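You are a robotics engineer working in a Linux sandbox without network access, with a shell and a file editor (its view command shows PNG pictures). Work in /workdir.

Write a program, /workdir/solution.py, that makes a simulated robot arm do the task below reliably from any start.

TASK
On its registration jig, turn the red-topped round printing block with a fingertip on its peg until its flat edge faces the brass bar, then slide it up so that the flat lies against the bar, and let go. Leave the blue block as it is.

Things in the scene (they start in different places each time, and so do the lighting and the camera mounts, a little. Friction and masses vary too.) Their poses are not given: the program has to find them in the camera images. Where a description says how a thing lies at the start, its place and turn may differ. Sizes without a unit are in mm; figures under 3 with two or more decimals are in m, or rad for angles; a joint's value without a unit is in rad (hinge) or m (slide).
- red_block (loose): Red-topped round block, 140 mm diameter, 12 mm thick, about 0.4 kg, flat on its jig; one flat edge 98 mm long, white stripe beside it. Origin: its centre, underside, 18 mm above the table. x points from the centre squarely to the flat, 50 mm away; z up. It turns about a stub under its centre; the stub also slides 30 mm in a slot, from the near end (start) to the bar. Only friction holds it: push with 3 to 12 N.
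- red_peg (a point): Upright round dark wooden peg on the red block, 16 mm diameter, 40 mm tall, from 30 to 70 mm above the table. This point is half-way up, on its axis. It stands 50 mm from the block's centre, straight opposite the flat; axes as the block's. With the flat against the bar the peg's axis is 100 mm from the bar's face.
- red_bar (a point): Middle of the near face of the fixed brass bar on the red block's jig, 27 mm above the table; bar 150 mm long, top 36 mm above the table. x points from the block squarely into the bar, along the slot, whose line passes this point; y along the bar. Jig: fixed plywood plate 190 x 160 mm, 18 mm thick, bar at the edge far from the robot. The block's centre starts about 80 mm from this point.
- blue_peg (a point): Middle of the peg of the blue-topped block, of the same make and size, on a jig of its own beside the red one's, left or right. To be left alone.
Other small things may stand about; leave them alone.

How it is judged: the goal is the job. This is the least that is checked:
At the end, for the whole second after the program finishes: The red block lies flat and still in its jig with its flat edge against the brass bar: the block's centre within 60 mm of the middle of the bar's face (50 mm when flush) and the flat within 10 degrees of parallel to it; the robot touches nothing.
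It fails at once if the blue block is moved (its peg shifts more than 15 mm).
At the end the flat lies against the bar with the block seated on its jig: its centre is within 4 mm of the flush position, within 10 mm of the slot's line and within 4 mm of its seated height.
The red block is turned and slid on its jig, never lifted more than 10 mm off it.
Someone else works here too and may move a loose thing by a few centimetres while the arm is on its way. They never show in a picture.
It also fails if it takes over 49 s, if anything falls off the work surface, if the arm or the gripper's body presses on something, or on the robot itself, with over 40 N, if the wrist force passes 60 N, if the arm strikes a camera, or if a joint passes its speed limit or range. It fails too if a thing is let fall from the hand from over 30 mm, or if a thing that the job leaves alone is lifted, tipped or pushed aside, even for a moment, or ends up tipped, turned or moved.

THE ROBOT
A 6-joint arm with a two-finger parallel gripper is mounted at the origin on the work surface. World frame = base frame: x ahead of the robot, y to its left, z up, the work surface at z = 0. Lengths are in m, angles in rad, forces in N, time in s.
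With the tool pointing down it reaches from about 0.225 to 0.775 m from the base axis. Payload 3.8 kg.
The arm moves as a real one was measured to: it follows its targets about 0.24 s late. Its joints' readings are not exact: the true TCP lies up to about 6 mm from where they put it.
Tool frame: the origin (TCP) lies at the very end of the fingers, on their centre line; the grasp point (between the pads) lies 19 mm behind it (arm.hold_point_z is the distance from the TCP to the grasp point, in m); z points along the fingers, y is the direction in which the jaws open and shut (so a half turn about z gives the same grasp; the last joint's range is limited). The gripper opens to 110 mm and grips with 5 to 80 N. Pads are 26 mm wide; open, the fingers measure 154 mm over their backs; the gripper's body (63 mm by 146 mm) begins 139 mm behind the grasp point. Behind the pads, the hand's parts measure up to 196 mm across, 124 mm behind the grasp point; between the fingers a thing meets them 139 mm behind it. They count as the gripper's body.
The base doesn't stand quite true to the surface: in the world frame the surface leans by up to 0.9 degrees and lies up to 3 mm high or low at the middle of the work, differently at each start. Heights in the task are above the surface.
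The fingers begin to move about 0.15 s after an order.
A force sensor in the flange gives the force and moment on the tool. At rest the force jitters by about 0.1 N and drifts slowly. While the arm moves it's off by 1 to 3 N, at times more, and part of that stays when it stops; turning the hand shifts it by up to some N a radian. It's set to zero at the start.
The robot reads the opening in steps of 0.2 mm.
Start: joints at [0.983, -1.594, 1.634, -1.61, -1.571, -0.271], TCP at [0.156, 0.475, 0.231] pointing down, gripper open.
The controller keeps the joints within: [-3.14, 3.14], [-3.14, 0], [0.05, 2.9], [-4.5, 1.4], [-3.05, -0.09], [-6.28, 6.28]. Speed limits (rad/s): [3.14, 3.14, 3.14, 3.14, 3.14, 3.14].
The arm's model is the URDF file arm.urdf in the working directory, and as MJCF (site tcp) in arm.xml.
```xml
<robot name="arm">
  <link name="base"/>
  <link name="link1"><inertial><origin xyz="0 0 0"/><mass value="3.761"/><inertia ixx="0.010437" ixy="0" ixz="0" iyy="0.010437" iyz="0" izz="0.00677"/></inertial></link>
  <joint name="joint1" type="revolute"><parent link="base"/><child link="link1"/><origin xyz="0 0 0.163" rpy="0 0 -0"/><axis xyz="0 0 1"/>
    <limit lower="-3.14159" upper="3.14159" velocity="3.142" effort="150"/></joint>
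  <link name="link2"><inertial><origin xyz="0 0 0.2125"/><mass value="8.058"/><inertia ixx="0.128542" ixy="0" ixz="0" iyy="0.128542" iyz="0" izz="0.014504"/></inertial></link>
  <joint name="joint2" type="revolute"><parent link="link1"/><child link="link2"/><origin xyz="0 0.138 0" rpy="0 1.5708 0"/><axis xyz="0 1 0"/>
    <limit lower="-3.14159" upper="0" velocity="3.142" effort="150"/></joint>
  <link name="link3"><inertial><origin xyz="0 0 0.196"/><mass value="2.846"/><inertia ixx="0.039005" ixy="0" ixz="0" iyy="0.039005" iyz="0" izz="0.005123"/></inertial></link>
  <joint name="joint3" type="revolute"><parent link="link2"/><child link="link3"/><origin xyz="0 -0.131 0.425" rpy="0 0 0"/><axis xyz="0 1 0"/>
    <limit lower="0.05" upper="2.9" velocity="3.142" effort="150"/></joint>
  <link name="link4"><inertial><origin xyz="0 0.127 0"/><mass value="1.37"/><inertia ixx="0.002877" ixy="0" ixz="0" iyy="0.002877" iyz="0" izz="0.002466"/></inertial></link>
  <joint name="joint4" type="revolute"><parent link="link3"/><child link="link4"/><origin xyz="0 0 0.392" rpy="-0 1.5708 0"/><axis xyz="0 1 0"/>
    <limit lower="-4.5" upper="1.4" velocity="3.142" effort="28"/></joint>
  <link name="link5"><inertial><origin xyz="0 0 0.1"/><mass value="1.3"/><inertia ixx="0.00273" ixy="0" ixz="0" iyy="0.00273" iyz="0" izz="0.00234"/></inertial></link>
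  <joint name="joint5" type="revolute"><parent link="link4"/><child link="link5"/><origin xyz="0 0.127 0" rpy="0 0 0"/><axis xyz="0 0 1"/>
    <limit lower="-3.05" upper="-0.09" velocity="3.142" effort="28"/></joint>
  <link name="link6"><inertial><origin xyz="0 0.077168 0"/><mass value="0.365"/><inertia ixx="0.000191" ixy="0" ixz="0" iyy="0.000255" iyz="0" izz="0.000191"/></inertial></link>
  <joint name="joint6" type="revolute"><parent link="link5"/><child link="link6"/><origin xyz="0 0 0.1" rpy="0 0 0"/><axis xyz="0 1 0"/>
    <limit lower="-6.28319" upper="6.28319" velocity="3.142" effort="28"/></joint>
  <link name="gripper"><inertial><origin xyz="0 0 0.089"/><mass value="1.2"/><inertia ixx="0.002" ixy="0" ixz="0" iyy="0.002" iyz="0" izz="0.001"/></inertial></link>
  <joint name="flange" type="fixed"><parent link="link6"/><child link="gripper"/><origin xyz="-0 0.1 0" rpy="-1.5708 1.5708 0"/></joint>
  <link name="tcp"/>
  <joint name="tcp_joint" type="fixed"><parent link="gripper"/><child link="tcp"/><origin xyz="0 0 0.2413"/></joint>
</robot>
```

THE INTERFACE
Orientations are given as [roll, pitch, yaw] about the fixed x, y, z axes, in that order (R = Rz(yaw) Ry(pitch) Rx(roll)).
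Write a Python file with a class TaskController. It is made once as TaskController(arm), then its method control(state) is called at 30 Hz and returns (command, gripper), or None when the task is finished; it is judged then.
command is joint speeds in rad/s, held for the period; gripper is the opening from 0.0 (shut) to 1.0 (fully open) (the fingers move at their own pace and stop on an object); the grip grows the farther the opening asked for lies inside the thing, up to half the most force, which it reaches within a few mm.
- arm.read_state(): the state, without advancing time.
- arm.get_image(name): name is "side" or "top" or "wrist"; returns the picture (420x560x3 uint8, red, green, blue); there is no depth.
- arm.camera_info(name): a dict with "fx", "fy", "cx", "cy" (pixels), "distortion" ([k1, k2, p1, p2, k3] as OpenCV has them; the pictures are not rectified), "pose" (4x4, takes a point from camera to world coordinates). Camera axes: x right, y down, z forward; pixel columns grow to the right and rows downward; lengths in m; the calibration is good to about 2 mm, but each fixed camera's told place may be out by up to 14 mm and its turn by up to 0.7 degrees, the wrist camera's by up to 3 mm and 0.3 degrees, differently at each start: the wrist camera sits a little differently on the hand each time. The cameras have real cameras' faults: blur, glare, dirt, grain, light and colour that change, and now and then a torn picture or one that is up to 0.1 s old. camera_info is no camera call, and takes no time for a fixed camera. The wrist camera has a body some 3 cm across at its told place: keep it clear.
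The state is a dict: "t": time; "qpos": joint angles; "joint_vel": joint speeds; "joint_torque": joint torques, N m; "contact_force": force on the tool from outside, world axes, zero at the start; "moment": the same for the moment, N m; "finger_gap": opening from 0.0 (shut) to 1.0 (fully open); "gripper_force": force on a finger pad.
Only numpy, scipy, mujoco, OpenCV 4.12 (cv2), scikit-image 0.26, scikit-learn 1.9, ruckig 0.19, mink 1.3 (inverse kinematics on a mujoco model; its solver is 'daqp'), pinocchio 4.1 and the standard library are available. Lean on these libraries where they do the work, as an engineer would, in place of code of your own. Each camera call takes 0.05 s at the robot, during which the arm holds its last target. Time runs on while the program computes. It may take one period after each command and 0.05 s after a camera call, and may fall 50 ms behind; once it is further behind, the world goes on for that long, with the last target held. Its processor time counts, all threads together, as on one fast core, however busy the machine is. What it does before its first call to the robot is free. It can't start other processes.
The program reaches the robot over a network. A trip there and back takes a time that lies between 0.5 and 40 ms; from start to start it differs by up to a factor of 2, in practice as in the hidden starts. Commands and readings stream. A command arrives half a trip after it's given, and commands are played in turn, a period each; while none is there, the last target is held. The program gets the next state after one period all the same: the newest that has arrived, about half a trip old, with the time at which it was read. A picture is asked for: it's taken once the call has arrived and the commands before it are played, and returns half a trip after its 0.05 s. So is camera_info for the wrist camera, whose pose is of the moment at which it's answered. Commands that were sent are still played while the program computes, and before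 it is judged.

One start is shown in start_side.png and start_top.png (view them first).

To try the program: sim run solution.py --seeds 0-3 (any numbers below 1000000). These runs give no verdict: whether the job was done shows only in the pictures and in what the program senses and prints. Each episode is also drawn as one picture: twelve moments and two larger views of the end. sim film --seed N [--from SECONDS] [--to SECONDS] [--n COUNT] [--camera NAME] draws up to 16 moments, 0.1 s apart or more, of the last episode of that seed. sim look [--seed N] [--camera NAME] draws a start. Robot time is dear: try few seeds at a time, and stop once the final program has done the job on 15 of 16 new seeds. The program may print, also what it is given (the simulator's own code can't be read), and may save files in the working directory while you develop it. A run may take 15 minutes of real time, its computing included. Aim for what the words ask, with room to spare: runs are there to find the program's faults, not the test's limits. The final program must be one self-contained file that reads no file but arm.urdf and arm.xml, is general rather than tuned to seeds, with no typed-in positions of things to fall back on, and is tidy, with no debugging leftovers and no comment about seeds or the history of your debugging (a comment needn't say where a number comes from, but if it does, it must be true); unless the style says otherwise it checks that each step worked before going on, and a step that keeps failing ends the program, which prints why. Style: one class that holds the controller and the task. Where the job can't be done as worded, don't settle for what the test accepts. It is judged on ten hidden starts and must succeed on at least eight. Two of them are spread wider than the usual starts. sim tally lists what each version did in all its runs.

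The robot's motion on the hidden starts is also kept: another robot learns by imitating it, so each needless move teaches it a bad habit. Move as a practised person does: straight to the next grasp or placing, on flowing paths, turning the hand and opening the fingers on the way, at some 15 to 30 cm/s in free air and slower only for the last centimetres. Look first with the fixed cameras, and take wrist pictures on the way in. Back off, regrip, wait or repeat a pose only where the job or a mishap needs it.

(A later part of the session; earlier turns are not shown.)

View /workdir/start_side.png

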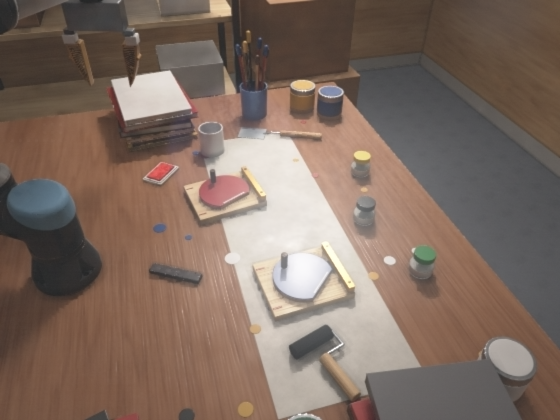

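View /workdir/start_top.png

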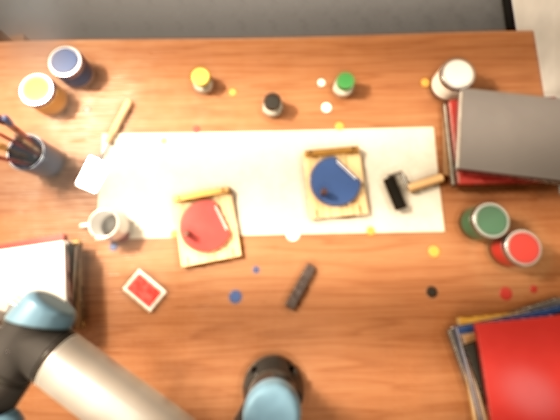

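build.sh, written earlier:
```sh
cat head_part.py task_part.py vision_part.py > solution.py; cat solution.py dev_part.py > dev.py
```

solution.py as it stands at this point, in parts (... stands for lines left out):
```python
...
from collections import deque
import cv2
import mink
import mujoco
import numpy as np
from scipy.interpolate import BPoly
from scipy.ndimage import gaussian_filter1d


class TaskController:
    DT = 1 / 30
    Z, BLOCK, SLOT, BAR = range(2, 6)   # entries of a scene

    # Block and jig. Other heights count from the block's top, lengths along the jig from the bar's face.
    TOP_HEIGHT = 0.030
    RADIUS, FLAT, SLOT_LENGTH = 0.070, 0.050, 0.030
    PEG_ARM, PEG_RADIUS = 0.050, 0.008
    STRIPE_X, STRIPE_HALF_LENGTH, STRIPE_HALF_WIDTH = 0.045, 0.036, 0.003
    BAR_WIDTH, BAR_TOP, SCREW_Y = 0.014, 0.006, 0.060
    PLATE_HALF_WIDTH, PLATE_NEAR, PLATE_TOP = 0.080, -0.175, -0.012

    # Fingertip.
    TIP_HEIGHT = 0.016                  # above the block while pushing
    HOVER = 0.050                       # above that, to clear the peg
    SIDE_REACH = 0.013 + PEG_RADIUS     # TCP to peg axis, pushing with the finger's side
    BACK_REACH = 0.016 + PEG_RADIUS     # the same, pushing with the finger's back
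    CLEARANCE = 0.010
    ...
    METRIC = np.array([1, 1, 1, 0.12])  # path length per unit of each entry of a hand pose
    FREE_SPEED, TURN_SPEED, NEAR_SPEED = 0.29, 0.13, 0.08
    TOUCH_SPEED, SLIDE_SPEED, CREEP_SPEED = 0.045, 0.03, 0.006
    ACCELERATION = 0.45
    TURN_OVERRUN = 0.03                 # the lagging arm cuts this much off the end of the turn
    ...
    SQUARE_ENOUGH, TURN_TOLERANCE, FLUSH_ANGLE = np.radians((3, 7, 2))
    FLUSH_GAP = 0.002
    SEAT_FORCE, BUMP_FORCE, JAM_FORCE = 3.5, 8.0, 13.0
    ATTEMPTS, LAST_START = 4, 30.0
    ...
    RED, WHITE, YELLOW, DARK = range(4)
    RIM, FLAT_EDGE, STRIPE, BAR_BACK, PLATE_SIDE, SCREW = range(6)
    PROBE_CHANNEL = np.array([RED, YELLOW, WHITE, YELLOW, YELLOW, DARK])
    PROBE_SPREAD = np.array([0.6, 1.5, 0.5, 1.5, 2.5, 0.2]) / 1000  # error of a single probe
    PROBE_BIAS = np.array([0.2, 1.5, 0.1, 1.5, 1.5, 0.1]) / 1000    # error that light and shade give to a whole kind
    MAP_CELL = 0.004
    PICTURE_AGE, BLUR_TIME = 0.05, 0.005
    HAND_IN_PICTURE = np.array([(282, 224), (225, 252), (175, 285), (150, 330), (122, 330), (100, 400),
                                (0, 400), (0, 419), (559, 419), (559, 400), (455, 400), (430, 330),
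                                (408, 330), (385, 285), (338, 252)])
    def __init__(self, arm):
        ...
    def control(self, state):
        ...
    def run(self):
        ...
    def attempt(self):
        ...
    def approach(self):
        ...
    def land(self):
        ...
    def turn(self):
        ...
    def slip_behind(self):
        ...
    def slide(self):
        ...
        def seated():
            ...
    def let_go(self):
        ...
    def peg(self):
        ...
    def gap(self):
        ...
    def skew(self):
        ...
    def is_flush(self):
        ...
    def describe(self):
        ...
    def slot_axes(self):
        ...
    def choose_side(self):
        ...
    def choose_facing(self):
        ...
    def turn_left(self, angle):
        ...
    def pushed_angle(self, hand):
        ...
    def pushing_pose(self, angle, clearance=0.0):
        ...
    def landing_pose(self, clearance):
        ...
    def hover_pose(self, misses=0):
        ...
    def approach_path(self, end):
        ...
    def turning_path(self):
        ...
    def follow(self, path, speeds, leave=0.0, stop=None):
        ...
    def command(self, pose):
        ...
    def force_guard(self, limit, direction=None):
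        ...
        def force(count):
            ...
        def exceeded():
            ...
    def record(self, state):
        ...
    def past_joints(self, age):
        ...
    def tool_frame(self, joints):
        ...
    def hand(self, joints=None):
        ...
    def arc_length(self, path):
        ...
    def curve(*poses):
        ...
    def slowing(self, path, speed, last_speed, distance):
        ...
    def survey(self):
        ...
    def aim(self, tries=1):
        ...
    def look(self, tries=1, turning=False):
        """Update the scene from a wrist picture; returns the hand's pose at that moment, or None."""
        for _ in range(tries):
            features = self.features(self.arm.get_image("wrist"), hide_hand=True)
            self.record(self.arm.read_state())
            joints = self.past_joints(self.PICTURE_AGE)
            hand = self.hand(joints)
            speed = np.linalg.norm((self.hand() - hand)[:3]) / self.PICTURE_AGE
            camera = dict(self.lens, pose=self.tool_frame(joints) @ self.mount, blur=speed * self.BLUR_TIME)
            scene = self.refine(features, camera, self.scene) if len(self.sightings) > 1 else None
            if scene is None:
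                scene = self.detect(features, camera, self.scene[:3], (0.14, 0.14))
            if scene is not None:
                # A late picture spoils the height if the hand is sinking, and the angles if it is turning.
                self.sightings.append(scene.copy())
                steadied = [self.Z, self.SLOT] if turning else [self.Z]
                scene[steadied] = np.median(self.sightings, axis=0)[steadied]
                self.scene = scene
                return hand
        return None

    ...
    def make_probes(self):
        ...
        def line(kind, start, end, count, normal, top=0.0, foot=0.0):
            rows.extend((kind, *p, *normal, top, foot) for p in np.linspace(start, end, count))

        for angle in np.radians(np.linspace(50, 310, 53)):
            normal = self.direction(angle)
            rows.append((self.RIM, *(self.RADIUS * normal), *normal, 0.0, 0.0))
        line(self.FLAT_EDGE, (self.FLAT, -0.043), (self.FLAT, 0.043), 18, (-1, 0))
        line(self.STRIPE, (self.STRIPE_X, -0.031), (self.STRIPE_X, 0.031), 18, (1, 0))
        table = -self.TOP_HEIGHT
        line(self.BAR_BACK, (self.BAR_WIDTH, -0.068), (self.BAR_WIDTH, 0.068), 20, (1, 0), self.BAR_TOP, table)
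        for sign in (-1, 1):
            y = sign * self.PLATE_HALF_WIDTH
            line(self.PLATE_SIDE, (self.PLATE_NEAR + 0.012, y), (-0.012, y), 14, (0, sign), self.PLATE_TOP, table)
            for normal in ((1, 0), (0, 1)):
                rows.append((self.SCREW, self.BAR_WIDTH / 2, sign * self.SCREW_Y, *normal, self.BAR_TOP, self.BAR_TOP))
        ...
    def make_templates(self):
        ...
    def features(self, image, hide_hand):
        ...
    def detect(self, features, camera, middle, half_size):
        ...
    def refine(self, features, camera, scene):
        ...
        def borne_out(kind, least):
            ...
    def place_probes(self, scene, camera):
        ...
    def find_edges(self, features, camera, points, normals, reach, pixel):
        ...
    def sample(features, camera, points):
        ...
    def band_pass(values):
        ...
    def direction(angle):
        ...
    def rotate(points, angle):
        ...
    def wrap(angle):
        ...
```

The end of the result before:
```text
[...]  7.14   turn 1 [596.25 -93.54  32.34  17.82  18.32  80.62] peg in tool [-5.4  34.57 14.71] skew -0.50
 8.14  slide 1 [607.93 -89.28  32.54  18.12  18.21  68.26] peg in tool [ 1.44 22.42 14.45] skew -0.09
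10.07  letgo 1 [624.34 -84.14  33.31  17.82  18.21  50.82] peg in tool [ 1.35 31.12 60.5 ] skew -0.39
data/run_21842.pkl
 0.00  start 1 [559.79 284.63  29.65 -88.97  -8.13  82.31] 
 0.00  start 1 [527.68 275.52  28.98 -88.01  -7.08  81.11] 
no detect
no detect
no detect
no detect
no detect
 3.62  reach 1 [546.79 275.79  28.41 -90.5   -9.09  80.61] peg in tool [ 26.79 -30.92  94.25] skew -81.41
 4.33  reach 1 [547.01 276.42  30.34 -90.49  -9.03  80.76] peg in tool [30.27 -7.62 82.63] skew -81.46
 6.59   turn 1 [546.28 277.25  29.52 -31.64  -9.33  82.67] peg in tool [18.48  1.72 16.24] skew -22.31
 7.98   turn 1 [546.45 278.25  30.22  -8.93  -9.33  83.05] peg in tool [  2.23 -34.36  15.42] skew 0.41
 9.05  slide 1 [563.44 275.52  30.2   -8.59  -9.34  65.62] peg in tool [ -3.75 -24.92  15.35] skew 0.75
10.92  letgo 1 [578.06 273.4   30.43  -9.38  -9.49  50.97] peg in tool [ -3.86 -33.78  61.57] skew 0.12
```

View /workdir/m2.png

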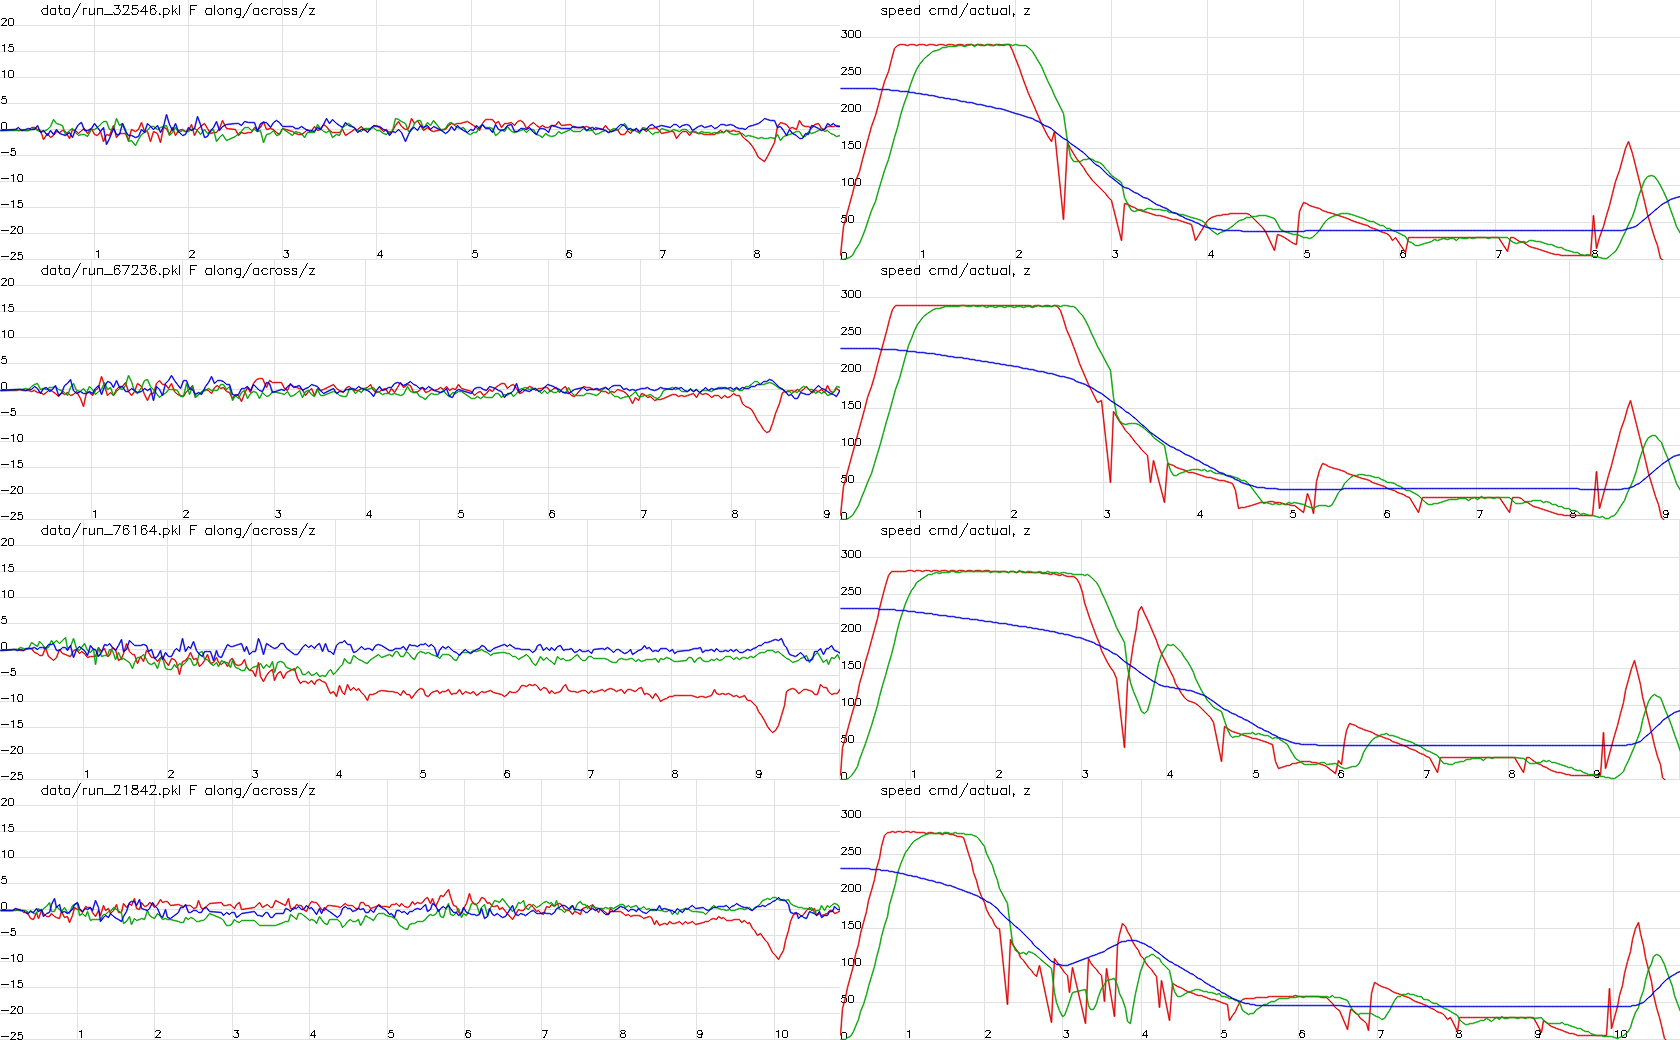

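```bash
cd /workdir; python3 - <<'E'
def rep(f,*pairs):
    s=open(f).read()
    for a,b in pairs:
        assert s.count(a)==1,a; s=s.replace(a,b)
    open(f,'w').write(s)
rep('head_part.py',("BAR_WIDTH, BAR_TOP, SCREW_Y = 0.014, 0.006, 0.060","BAR_WIDTH, BAR_TOP, SCREW_X, SCREW_Y = 0.014, 0.006, 0.0078, 0.060"),
("    TOP_HEIGHT = 0.030\n","    TOP_HEIGHT, HEIGHT_PLAY = 0.030, 0.008\n"))
rep('vision_part.py',("self.BAR_WIDTH / 2, sign","self.SCREW_X, sign"))
rep('task_part.py',("""[steadied]
                self.scene = scene""","""[steadied]
                scene[self.Z] = np.clip(scene[self.Z], self.TOP_HEIGHT - self.HEIGHT_PLAY,
                                        self.TOP_HEIGHT + self.HEIGHT_PLAY)
                self.scene = scene"""))
E
sh build.sh; awk 'length>120' solution.py; wc -l solution.py; sed -n '/def force_guard/,$p' solution.py
```

```bash
cd /workdir; sim run solution.py --seeds 1000-1003
```

```text
601 solution.py
    def force_guard(self, limit, direction=None):
        """A test for whether the force has grown by `limit` from now, along `direction` if one is given."""
        def force(count):
            return np.mean([state["contact_force"] for state in list(self.history)[-count:]], axis=0)

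        def exceeded():
            change = force(2) - before
            return (np.linalg.norm(change) if direction is None else change @ direction) > limit

        before = force(4)
        return exceeded

    def record(self, state):
        self.state = state
        if not self.history or state["t"] > self.history[-1]["t"]:
            self.history.append(state)

    def past_joints(self, age):
        times = [state["t"] for state in self.history]
        joints = np.array([state["qpos"] for state in self.history])
        return np.array([np.interp(times[-1] - age, times, column) for column in joints.T])

    def tool_frame(self, joints):
        self.sensed.update(joints)
        return self.sensed.get_transform_frame_to_world("tcp", "site").as_matrix()

    def hand(self, joints=None):
        """The hand pose for these joint angles, or for the latest reading."""
        frame = self.tool_frame(self.state["qpos"] if joints is None else joints)
        return np.r_[frame[:3, 3], np.arctan2(-frame[1, 0], -frame[0, 0])]

    def arc_length(self, path):
        return np.r_[0, np.cumsum(np.linalg.norm(np.diff(path, axis=0) * self.METRIC, axis=1))]

    @staticmethod
    def curve(*poses):
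        """A Bezier curve with these control poses."""
        return BPoly(np.array(poses)[:, None], [0, 1])(np.linspace(0, 1, 60))

    def slowing(self, path, speed, last_speed, distance):
        """Speeds for a path that fall to `last_speed` over its last `distance`."""
        length = self.arc_length(path)
        return np.interp(length[-1] - length, (0, distance), (last_speed, speed))

    # ------------------------------------------------------------------ looking

    def survey(self):
        """Find block and jig anywhere in front of the robot. The two cameras' errors partly cancel."""
        for _ in range(self.ATTEMPTS):
            scenes = []
            for name in ("top", "side"):
                features = self.features(self.arm.get_image(name), hide_hand=False)
                scene = self.detect(features, self.arm.camera_info(name), (0.5, 0.0, self.TOP_HEIGHT), (0.33, 0.55))
                if scene is not None:
                    scenes.append(scene)
            if scenes:
                self.scene = scenes[0]
                if np.linalg.norm(scenes[-1][:2] - self.scene[:2]) < self.RADIUS:
                    self.scene[:2] = np.mean(scenes, axis=0)[:2]
                self.sightings.append(self.scene.copy())
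                return True
        return False

    def aim(self, tries=1):
        """Look, and think again about the way round if the block is not as it was; True if it was seen."""
        seen = self.look(tries) is not None
        overshot = self.side and self.turn_left(self.scene[self.BLOCK]) < 0
        if overshot or (not self.side and abs(self.skew()) > self.TURN_TOLERANCE):
            self.choose_side()
        return seen

    def look(self, tries=1, turning=False):
        """Update the scene from a wrist picture; returns the hand's pose at that moment, or None."""
        for _ in range(tries):
            features = self.features(self.arm.get_image("wrist"), hide_hand=True)
            self.record(self.arm.read_state())
            joints = self.past_joints(self.PICTURE_AGE)
            hand = self.hand(joints)
            speed = np.linalg.norm((self.hand() - hand)[:3]) / self.PICTURE_AGE
            camera = dict(self.lens, pose=self.tool_frame(joints) @ self.mount, blur=speed * self.BLUR_TIME)
            scene = self.refine(features, camera, self.scene) if len(self.sightings) > 1 else None
            if scene is None:
                scene = self.detect(features, camera, self.scene[:3], (0.14, 0.14))
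            if scene is not None:
                # A late picture spoils the height if the hand is sinking, and the angles if it is turning.
                self.sightings.append(scene.copy())
                steadied = [self.Z, self.SLOT] if turning else [self.Z]
                scene[steadied] = np.median(self.sightings, axis=0)[steadied]
                scene[self.Z] = np.clip(scene[self.Z], self.TOP_HEIGHT - self.HEIGHT_PLAY,
                                        self.TOP_HEIGHT + self.HEIGHT_PLAY)
                self.scene = scene
                return hand
        return None

    # ------------------------------------------------------------------ vision

    def make_probes(self):
        """Points on the edges and marks of block and jig, each with the direction to search in."""
        rows = []

        def line(kind, start, end, count, normal, top=0.0, foot=0.0):
            rows.extend((kind, *p, *normal, top, foot) for p in np.linspace(start, end, count))

        for angle in np.radians(np.linspace(50, 310, 53)):
            normal = self.direction(angle)
            rows.append((self.RIM, *(self.RADIUS * normal), *normal, 0.0, 0.0))
        line(self.FLAT_EDGE, (self.FLAT, -0.043), (self.FLAT, 0.043), 18, (-1, 0))
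        line(self.STRIPE, (self.STRIPE_X, -0.031), (self.STRIPE_X, 0.031), 18, (1, 0))
        table = -self.TOP_HEIGHT
        line(self.BAR_BACK, (self.BAR_WIDTH, -0.068), (self.BAR_WIDTH, 0.068), 20, (1, 0), self.BAR_TOP, table)
        for sign in (-1, 1):
            y = sign * self.PLATE_HALF_WIDTH
            line(self.PLATE_SIDE, (self.PLATE_NEAR + 0.012, y), (-0.012, y), 14, (0, sign), self.PLATE_TOP, table)
            for normal in ((1, 0), (0, 1)):
                rows.append((self.SCREW, self.SCREW_X, sign * self.SCREW_Y, *normal, self.BAR_TOP, self.BAR_TOP))
        rows = np.array(rows)
        self.probe_kind = rows[:, 0].astype(int)
        self.probe_on_jig = np.isin(self.probe_kind, (self.BAR_BACK, self.PLATE_SIDE, self.SCREW))
        self.probe_place, self.probe_normal = rows[:, 1:3], rows[:, 3:5]
        self.probe_top, self.probe_foot = rows[:, 5:].T

    def make_templates(self):
        """The block's red face seen from above, at every angle."""
        axis = np.arange(-21, 22) * self.MAP_CELL
        grid = np.dstack(np.meshgrid(axis, axis, indexing="ij"))
        self.templates = []
        self.template_angles = np.radians(np.arange(-180, 180, 12))
        for angle in self.template_angles:
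            x, y = np.moveaxis(self.rotate(grid, -angle), -1, 0)
            stripe = (abs(x - self.STRIPE_X) < self.STRIPE_HALF_WIDTH) & (abs(y) < self.STRIPE_HALF_LENGTH)
            red = ((np.hypot(x, y) < self.RADIUS) & (x < self.FLAT) & ~stripe).astype(np.float32)
            self.templates.append(self.band_pass(red))

    def features(self, image, hide_hand):
        """Four channels: redness, whiteness, yellowness, darkness. NaN where hidden."""
        r, g, b = cv2.split(cv2.GaussianBlur(image.astype(np.float32), (0, 0), 1.0))
        yellowness = np.maximum(1.5 * g - b - 0.5 * r, 0) * 500 / (r + g + b + 30)
        features = cv2.merge([r - g - abs(g - b), g, yellowness, -r])
        if hide_hand:
            cv2.fillPoly(features, [self.HAND_IN_PICTURE], (np.nan,) * 4)
        return features

    def detect(self, features, camera, middle, half_size):
        """The scene, searched for in a rectangle round `middle`; None if no red block is there."""
        axes = [c + np.arange(-h, h, self.MAP_CELL) for c, h in zip(middle, half_size)]
        grid = np.stack(np.meshgrid(*axes, middle[2], indexing="ij"), -1)[:, :, 0]
        redness = self.sample(features, camera, grid)[..., self.RED]
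        edges = self.band_pass(redness)
        window = np.ones_like(self.templates[0])
        contrast = (cv2.matchTemplate(edges ** 2, window, cv2.TM_CCORR) + window.size) ** 0.4
        match = np.array([cv2.matchTemplate(edges, template, cv2.TM_CCORR) for template in self.templates]) / contrast
        best, row, column = np.unravel_index(match.argmax(), match.shape)
        row, column = row + len(window) // 2, column + len(window) // 2
        if np.nansum(redness[row - 12:row + 13, column - 12:column + 13] - 2) <= 0:
            return None
        scene = np.r_[grid[row, column], self.template_angles[best]]

        # The bar is on the side away from the robot: try the jig's outline at each angle and slot position.
        outline = np.isin(self.probe_kind, (self.BAR_BACK, self.PLATE_SIDE))
        slots = np.radians(np.arange(-72, 73, 4))
        distances = self.FLAT + np.linspace(0, self.SLOT_LENGTH, 9)
        placed = [self.place_probes(np.r_[scene, slot, 0.0], camera) for slot in slots]
        points, normals = np.moveaxis(np.array(placed)[:, :, None, outline], 1, 0)
        along = np.c_[np.cos(slots), np.sin(slots), 0 * slots]
        points = points + (along[:, None] * distances[:, None])[:, :, None]
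        inside, outside = (self.sample(features, camera, points + d * normals)[..., self.YELLOW]
                           for d in (-0.004, 0.004))
        score = np.nansum(np.tanh((inside - outside) / 50), axis=-1)
        i, j = np.unravel_index(score.argmax(), score.shape)
        return self.refine(features, camera, np.r_[scene, slots[i], distances[j]])

    def refine(self, features, camera, scene):
        """Fit the scene to the picture's edges; None if the picture does not bear it out."""
        eye, on_jig = camera["pose"][:3, 3], self.probe_on_jig
        pixel = np.linalg.norm(scene[:3] - eye) / camera["fx"]
        spread = np.hypot(self.PROBE_SPREAD[self.probe_kind], pixel / 2 + camera.get("blur", 0.0))
        height_spread = 0.001 if pixel > 0.002 else 0.02    # a far camera cannot tell the height
        prior, start = np.diag(1 / np.r_[0.02, 0.02, height_spread, 0.3, 0.3, 0.02, self.PROBE_BIAS]), scene
        biases = np.eye(len(self.PROBE_BIAS))[self.probe_kind]
        for reach in (0.008, 0.006, 0.004, 0.004):
            points, normals = self.place_probes(scene, camera)
            offsets, visible, found = self.find_edges(features, camera, points, normals, reach + pixel, pixel)
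            rays, arms = points - eye, points - scene[:3]
            lever = arms[:, 0] * normals[:, 1] - arms[:, 1] * normals[:, 0]
            jacobian = np.c_[normals[:, :2], -np.sum(rays * normals, axis=1) / rays[:, 2], lever * ~on_jig,
                             lever * on_jig, normals[:, :2] @ self.direction(scene[self.SLOT]) * on_jig, biases]
            misfit = offsets
            for scale in (reach, reach / 2, reach / 4, 2 * spread, 2 * spread):
                weight = found / spread / np.hypot(1, misfit / scale)
                step = np.linalg.lstsq(np.r_[jacobian * weight[:, None], prior],
                                       np.r_[offsets * weight, prior[:, :6] @ (start - scene)], rcond=None)[0]
                misfit = offsets - jacobian @ step
            scene = scene + step[:6]
        agrees = found & (abs(misfit) < 2 * spread)

        def borne_out(kind, least):
            group = self.probe_kind == kind
            return agrees[group].sum() >= max(least, 0.55 * visible[group].sum())

        flat = borne_out(self.STRIPE, 6) or borne_out(self.FLAT_EDGE, 10)
        bar = borne_out(self.BAR_BACK, 8) or borne_out(self.SCREW, 4)
        return scene if borne_out(self.RIM, 12) and flat and bar else None

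    def place_probes(self, scene, camera):
        """World points and normals of the probes. A wall that faces the camera is outlined by its foot."""
        on_jig = self.probe_on_jig
        angle = np.where(on_jig, scene[self.SLOT], scene[self.BLOCK])
        points, normals = np.zeros((2, len(angle), 3))
        points[:, :2] = scene[:2] + self.rotate(self.probe_place + np.outer(on_jig, (scene[self.BAR], 0)), angle)
        normals[:, :2] = self.rotate(self.probe_normal, angle)
        facing = np.sum((camera["pose"][:3, 3] - points) * normals, axis=1) > 0
        points[:, 2] = scene[self.Z] + np.where(facing, self.probe_foot, self.probe_top)
        return points, normals

    def find_edges(self, features, camera, points, normals, reach, pixel):
        """For each probe: the offset of its edge or mark, whether it is in view, whether it was found."""
        step, margin = 0.0005, 10
        middle = round(reach / step) + margin
        offsets = np.arange(-middle, middle + 1) * step
        index = np.arange(len(points))
        profiles = self.sample(features, camera, points[:, None] + offsets[:, None] * normals[:, None])
        profiles = profiles[index, :, self.PROBE_CHANNEL[self.probe_kind]]
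        edge = -gaussian_filter1d(profiles, 2, order=1, radius=5) * pixel / step
        mark = gaussian_filter1d(profiles, 3, radius=margin) - gaussian_filter1d(profiles, 8, radius=margin)
        response = np.where(np.isin(self.probe_kind, (self.STRIPE, self.SCREW))[:, None], mark, edge)
        visible = np.isfinite(response[:, middle])
        peak = np.nan_to_num(response[:, margin:-margin]).argmax(axis=1) + margin
        before, at, after = (response[index, peak + k] for k in (-1, 0, 1))
        found = visible & (at > 0.8) & (at > before) & (at > after)
        shift = 0.5 * (after - before) / np.maximum(2 * at - before - after, 1e-6)
        return offsets[peak] + np.where(found, shift, 0) * step, visible, found

    @staticmethod
    def sample(features, camera, points):
        """The features at world points; NaN outside the picture."""
        local = (points - camera["pose"][:3, 3]) @ camera["pose"][:3, :3]
        x, y = local[..., 0] / local[..., 2], local[..., 1] / local[..., 2]
        k1, k2, p1, p2, k3 = camera["distortion"]
        r2 = np.minimum(x * x + y * y, 1.2)
        radial = 1 + r2 * (k1 + r2 * (k2 + r2 * k3))
        u = camera["fx"] * (x * radial + 2 * p1 * x * y + p2 * (r2 + 2 * x * x)) + camera["cx"]
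        v = camera["fy"] * (y * radial + 2 * p2 * x * y + p1 * (r2 + 2 * y * y)) + camera["cy"]
        u, v = (a.reshape(-1, a.shape[-1]).astype(np.float32) for a in (u, v))
        values = cv2.remap(features, u, v, cv2.INTER_LINEAR, borderValue=(np.nan,) * 4)
        return values.reshape(*points.shape[:-1], 4)

    @staticmethod
    def band_pass(values):
        """Keep a map's edges and drop its grain and shading; NaN cells count as unseen."""
        seen = np.isfinite(values).astype(np.float32)
        fine, coarse = (cv2.GaussianBlur(np.nan_to_num(values), (0, 0), sigma)
                        / (cv2.GaussianBlur(seen, (0, 0), sigma) + 1e-6) for sigma in (0.6, 2.3))
        return (fine - coarse) * seen

    # ------------------------------------------------------------------ plane geometry

    @staticmethod
    def direction(angle):
        return np.array([np.cos(angle), np.sin(angle)])

    @staticmethod
    def rotate(points, angle):
        x, y = np.moveaxis(np.asarray(points), -1, 0)
        cos, sin = np.cos(angle), np.sin(angle)
        return np.stack([cos * x - sin * y, sin * x + cos * y], -1)

    @staticmethod
    def wrap(angle):
        return (angle + np.pi) % (2 * np.pi) - np.pi
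```

```text
seed 1000: ran (14.28 s)
  peaks (forces smoothed over 0.04 s; joint_speed as a share of its limit): {'wrist_N': 6.67, 'joint_speed': 0.33}
  printed:
    Done: the flat -0.0 mm from the bar and 0.3 degrees askew.
seed 1001: ran (10.27 s)
  peaks (forces smoothed over 0.04 s; joint_speed as a share of its limit): {'wrist_N': 4.89, 'joint_speed': 0.22}
  printed:
    Done: the flat 0.0 mm from the bar and 0.1 degrees askew.
seed 1002: ran (12.54 s)
  peaks (forces smoothed over 0.04 s; joint_speed as a share of its limit): {'wrist_N': 5.82, 'joint_speed': 0.32}
  printed:
    Done: the flat -0.3 mm from the bar and -0.2 degrees askew.
seed 1003: ran (12.35 s)
  peaks (forces smoothed over 0.04 s; joint_speed as a share of its limit): {'wrist_N': 6.98, 'joint_speed': 0.33}
  printed:
    Done: the flat -0.2 mm from the bar and 0.5 degrees askew.
seed 1000 drawn, picture: /workdir/pics/film_65_1000.png
seed 1001 drawn, picture: /workdir/pics/film_65_1001.png
seed 1002 drawn, picture: /workdir/pics/film_65_1002.png
seed 1003 drawn, picture: /workdir/pics/film_65_1003.png
4 run
```

```bash
cd /workdir; for r in 1004-1007 1008-1011 1012-1015; do sim run solution.py --seeds $r | grep -v 'drawn\|printed'; done; python3 -c "
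import cv2,glob,numpy as np
W=[];T=[]
for s in range(1000,1016):
    im=cv2.imread(glob.glob(f'pics/film_*_{s}.png')[0]); w=cv2.resize(im[675:,:600],(480,360)); cv2.putText(w,str(s),(380,24),0,.7,(0,0,255),2); W.append(w)
    T.append(cv2.resize(np.hstack([im[20:225,50:260],im[470:675,950:1160]]),None,fx=1.15,fy=1.15))
g=lambda L:np.vstack([np.hstack(L[i:i+4]) for i in range(0,16,4)])
cv2.imwrite('m.png',g(W)); cv2.imwrite('m2.png',g(T))"
```

View /workdir/m.png

View /workdir/m2.png

```text
seed 1004: ran (11.65 s)
  peaks (forces smoothed over 0.04 s; joint_speed as a share of its limit): {'wrist_N': 7.57, 'joint_speed': 0.34}
    Done: the flat 0.2 mm from the bar and -0.2 degrees askew.
seed 1005: ran (12.54 s)
  peaks (forces smoothed over 0.04 s; joint_speed as a share of its limit): {'wrist_N': 5.59, 'joint_speed': 0.33}
    Done: the flat 0.1 mm from the bar and 0.0 degrees askew.
seed 1006: ran (13.13 s)
  peaks (forces smoothed over 0.04 s; joint_speed as a share of its limit): {'wrist_N': 6.98, 'joint_speed': 0.32}
    Done: the flat 0.2 mm from the bar and -0.3 degrees askew.
seed 1007: ran (10.42 s)
  peaks (forces smoothed over 0.04 s; joint_speed as a share of its limit): {'wrist_N': 8.31, 'joint_speed': 0.22}
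    Done: the flat 0.1 mm from the bar and -0.2 degrees askew.
4 run
seed 1008: ran (11.91 s)
  peaks (forces smoothed over 0.04 s; joint_speed as a share of its limit): {'wrist_N': 6.26, 'joint_speed': 0.34}
    Done: the flat -0.2 mm from the bar and -0.7 degrees askew.
seed 1009: ran (10.38 s)
  peaks (forces smoothed over 0.04 s; joint_speed as a share of its limit): {'wrist_N': 6.32, 'joint_speed': 0.21}
    Done: the flat 0.3 mm from the bar and 0.1 degrees askew.
seed 1010: ran (10.59 s)
  peaks (forces smoothed over 0.04 s; joint_speed as a share of its limit): {'wrist_N': 7.92, 'joint_speed': 0.22}
    Done: the flat 0.2 mm from the bar and -0.4 degrees askew.
seed 1011: ran (11.42 s)
  peaks (forces smoothed over 0.04 s; joint_speed as a share of its limit): {'wrist_N': 7.03, 'joint_speed': 0.31}
    Done: the flat 0.1 mm from the bar and -0.1 degrees askew.
4 run
seed 1012: ran (10.34 s)
  peaks (forces smoothed over 0.04 s; joint_speed as a share of its limit): {'wrist_N': 8.09, 'joint_speed': 0.23}
    Done: the flat -0.1 mm from the bar and -0.0 degrees askew.
seed 1013: ran (10.48 s)
  peaks (forces smoothed over 0.04 s; joint_speed as a share of its limit): {'wrist_N': 6.34, 'joint_speed': 0.32}
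    Done: the flat -0.0 mm from the bar and 0.2 degrees askew.
seed 1014: ran (10.42 s)
  peaks (forces smoothed over 0.04 s; joint_speed as a share of its limit): {'wrist_N': 7.16, 'joint_speed': 0.3}
    Done: the flat -0.4 mm from the bar and -0.2 degrees askew.
seed 1015: ran (13.42 s)
  peaks (forces smoothed over 0.04 s; joint_speed as a share of its limit): {'wrist_N': 7.38, 'joint_speed': 0.3}
    Done: the flat 0.2 mm from the bar and 0.0 degrees askew.
4 run
```

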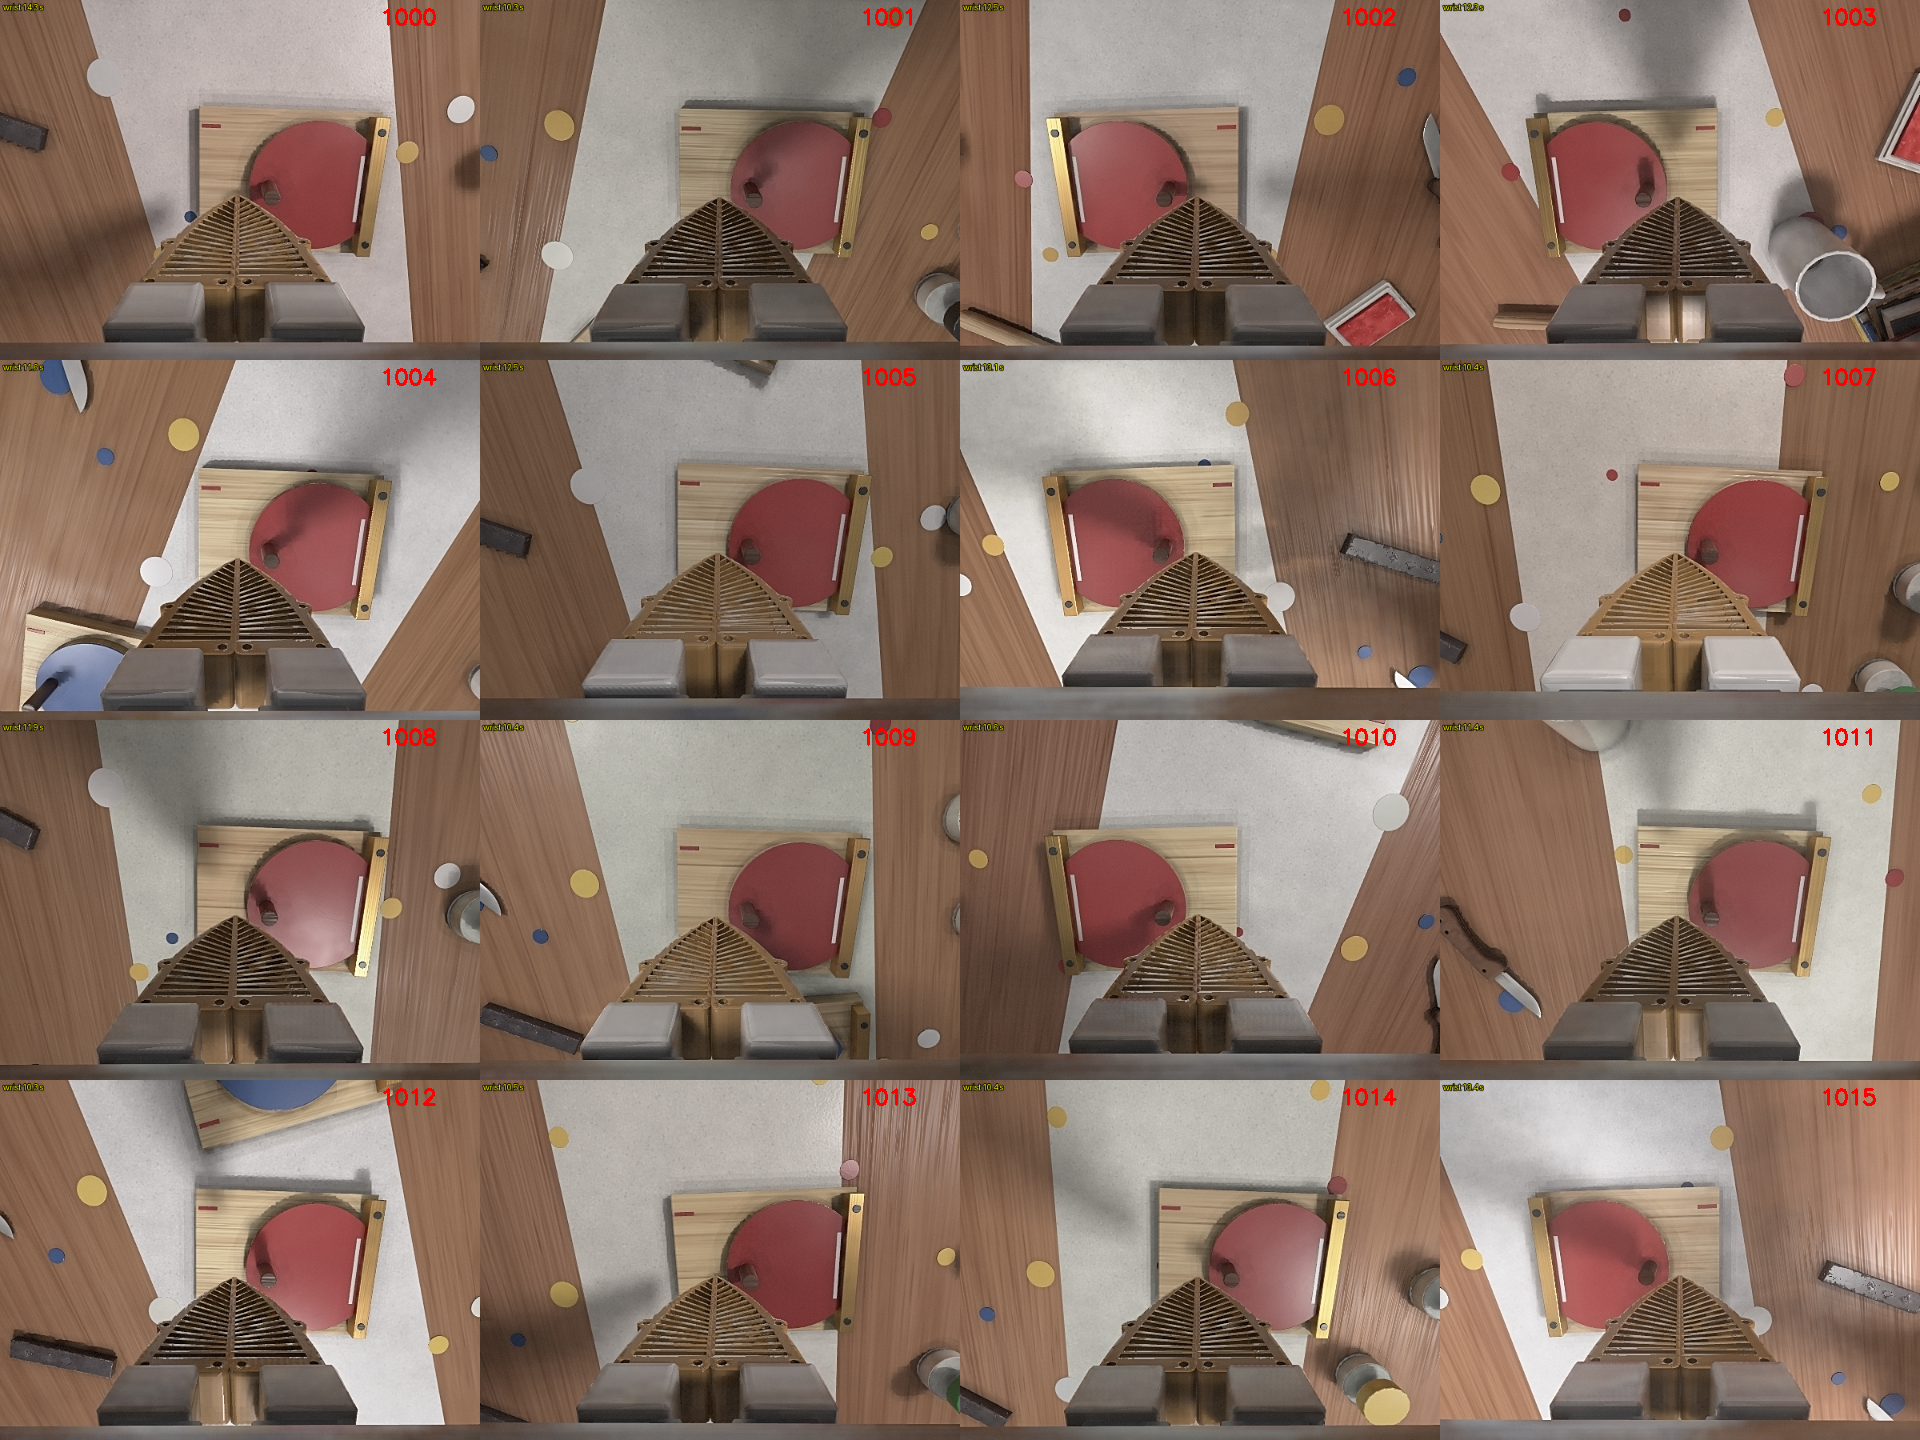

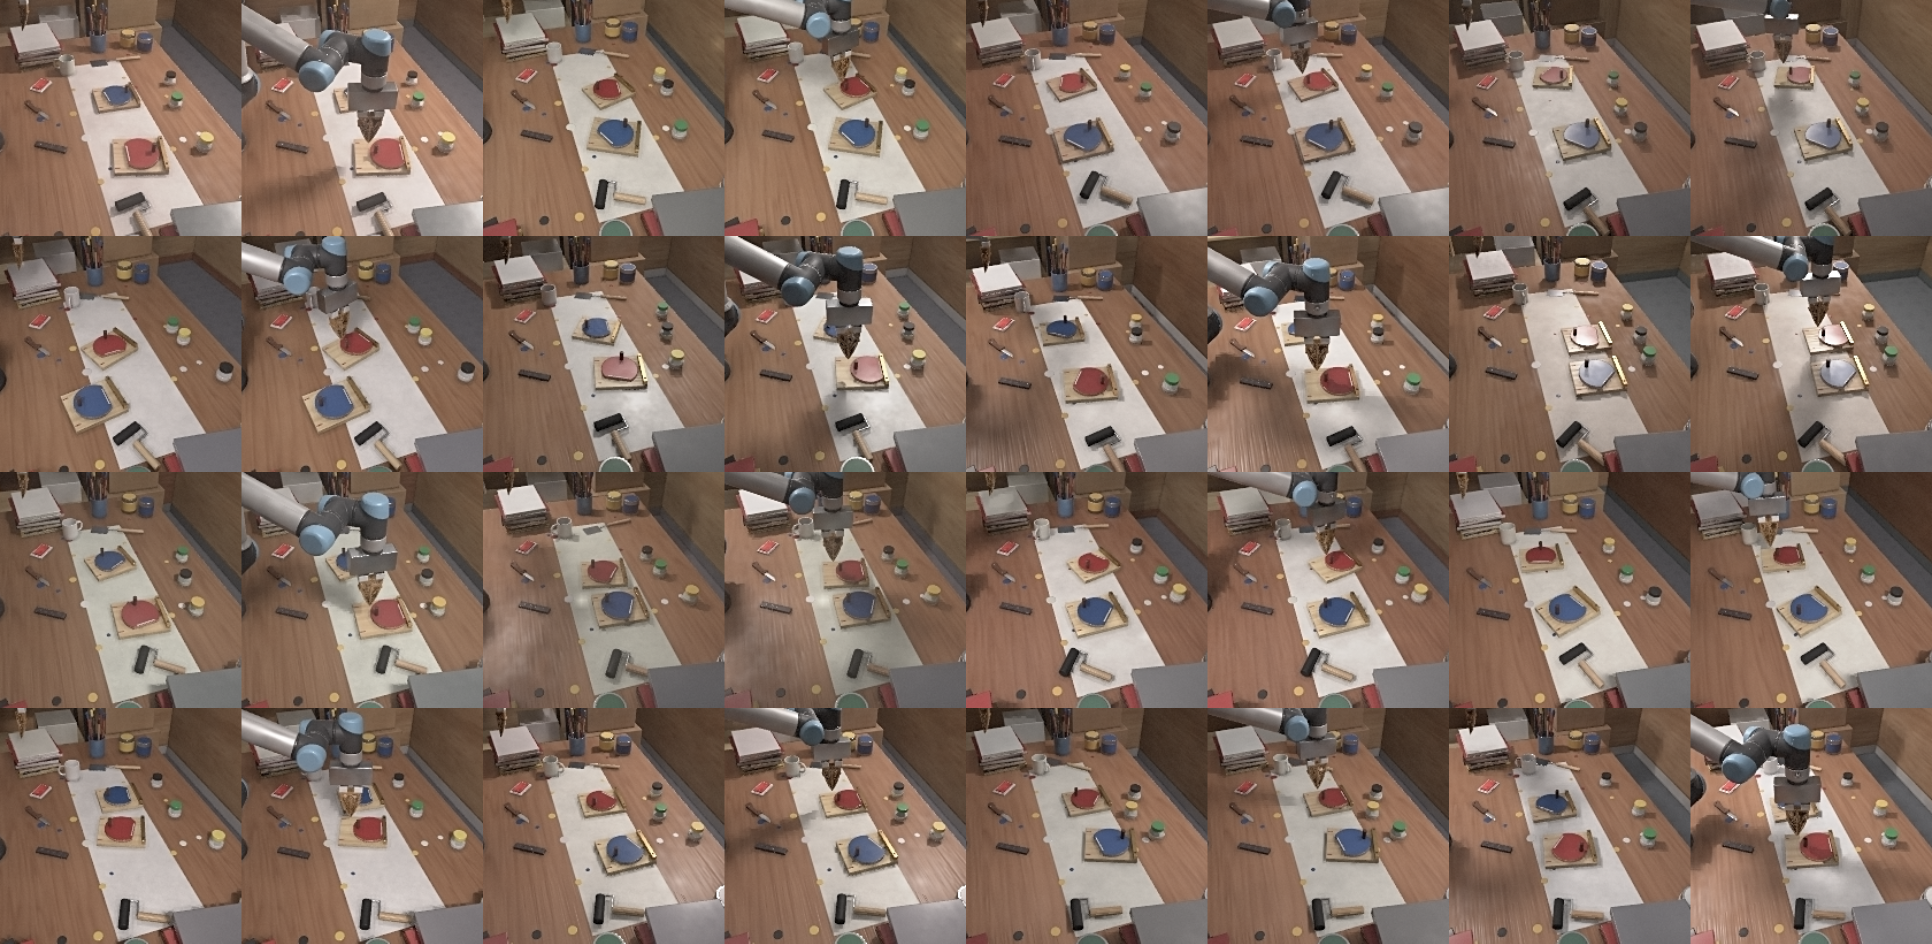

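```bash
cd /workdir; sim tally; mkdir -p scratch; mv an.py build.sh dev.py *_part.py endv.py inj?.py probe.py rect.py redo.py snap.py snaplog log touch.py ts.py tv.py why.py m.png m2.png data scratch/; rm -rf __pycache__; grep -n -i 'seed\|pickle\|debug' solution.py; ls
```

```text
version 1, probe.py: 2 runs, on seeds 1-2; peak wrist force 1 N, highest fall 0 mm, largest shift of a thing to be left alone 0 mm
version 2, dev.py: 2 runs, on seeds 1-2; peak wrist force 26 N, highest fall 1 mm, largest shift of a thing to be left alone 0 mm
version 3, dev.py: 4 runs, on seeds 1-4; peak wrist force 13 N, highest fall 0 mm, largest shift of a thing to be left alone 0 mm
version 4, snap.py: 40 runs, on seeds 10-49; peak wrist force 0 N, highest fall 0 mm, largest shift of a thing to be left alone 0 mm
version 5, dev.py: 6 runs, on seeds 11,18,27,37,40,49; peak wrist force 8 N, highest fall 0 mm, largest shift of a thing to be left alone 0 mm
version 6, touch.py: 3 runs, on seeds 2,18,37; peak wrist force 9 N, highest fall 0 mm, largest shift of a thing to be left alone 0 mm
version 7, dev.py: 2 runs, on seeds 11,40; peak wrist force 8 N, highest fall 0 mm, largest shift of a thing to be left alone 0 mm
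version 8, inj1.py: 1 runs, on seeds 23; peak wrist force 8 N, highest fall 0 mm, largest shift of a thing to be left alone 0 mm
version 9, inj2.py: 1 runs, on seeds 31; peak wrist force 9 N, highest fall 0 mm, largest shift of a thing to be left alone 0 mm
version 10, solution.py as it stands: 16 runs, on seeds 1000-1015; peak wrist force 8 N, highest fall 0 mm, largest shift of a thing to be left alone 0 mm
arm.urdf
arm.xml
pics
scratch
solution.py
start_side.png
start_top.png
```

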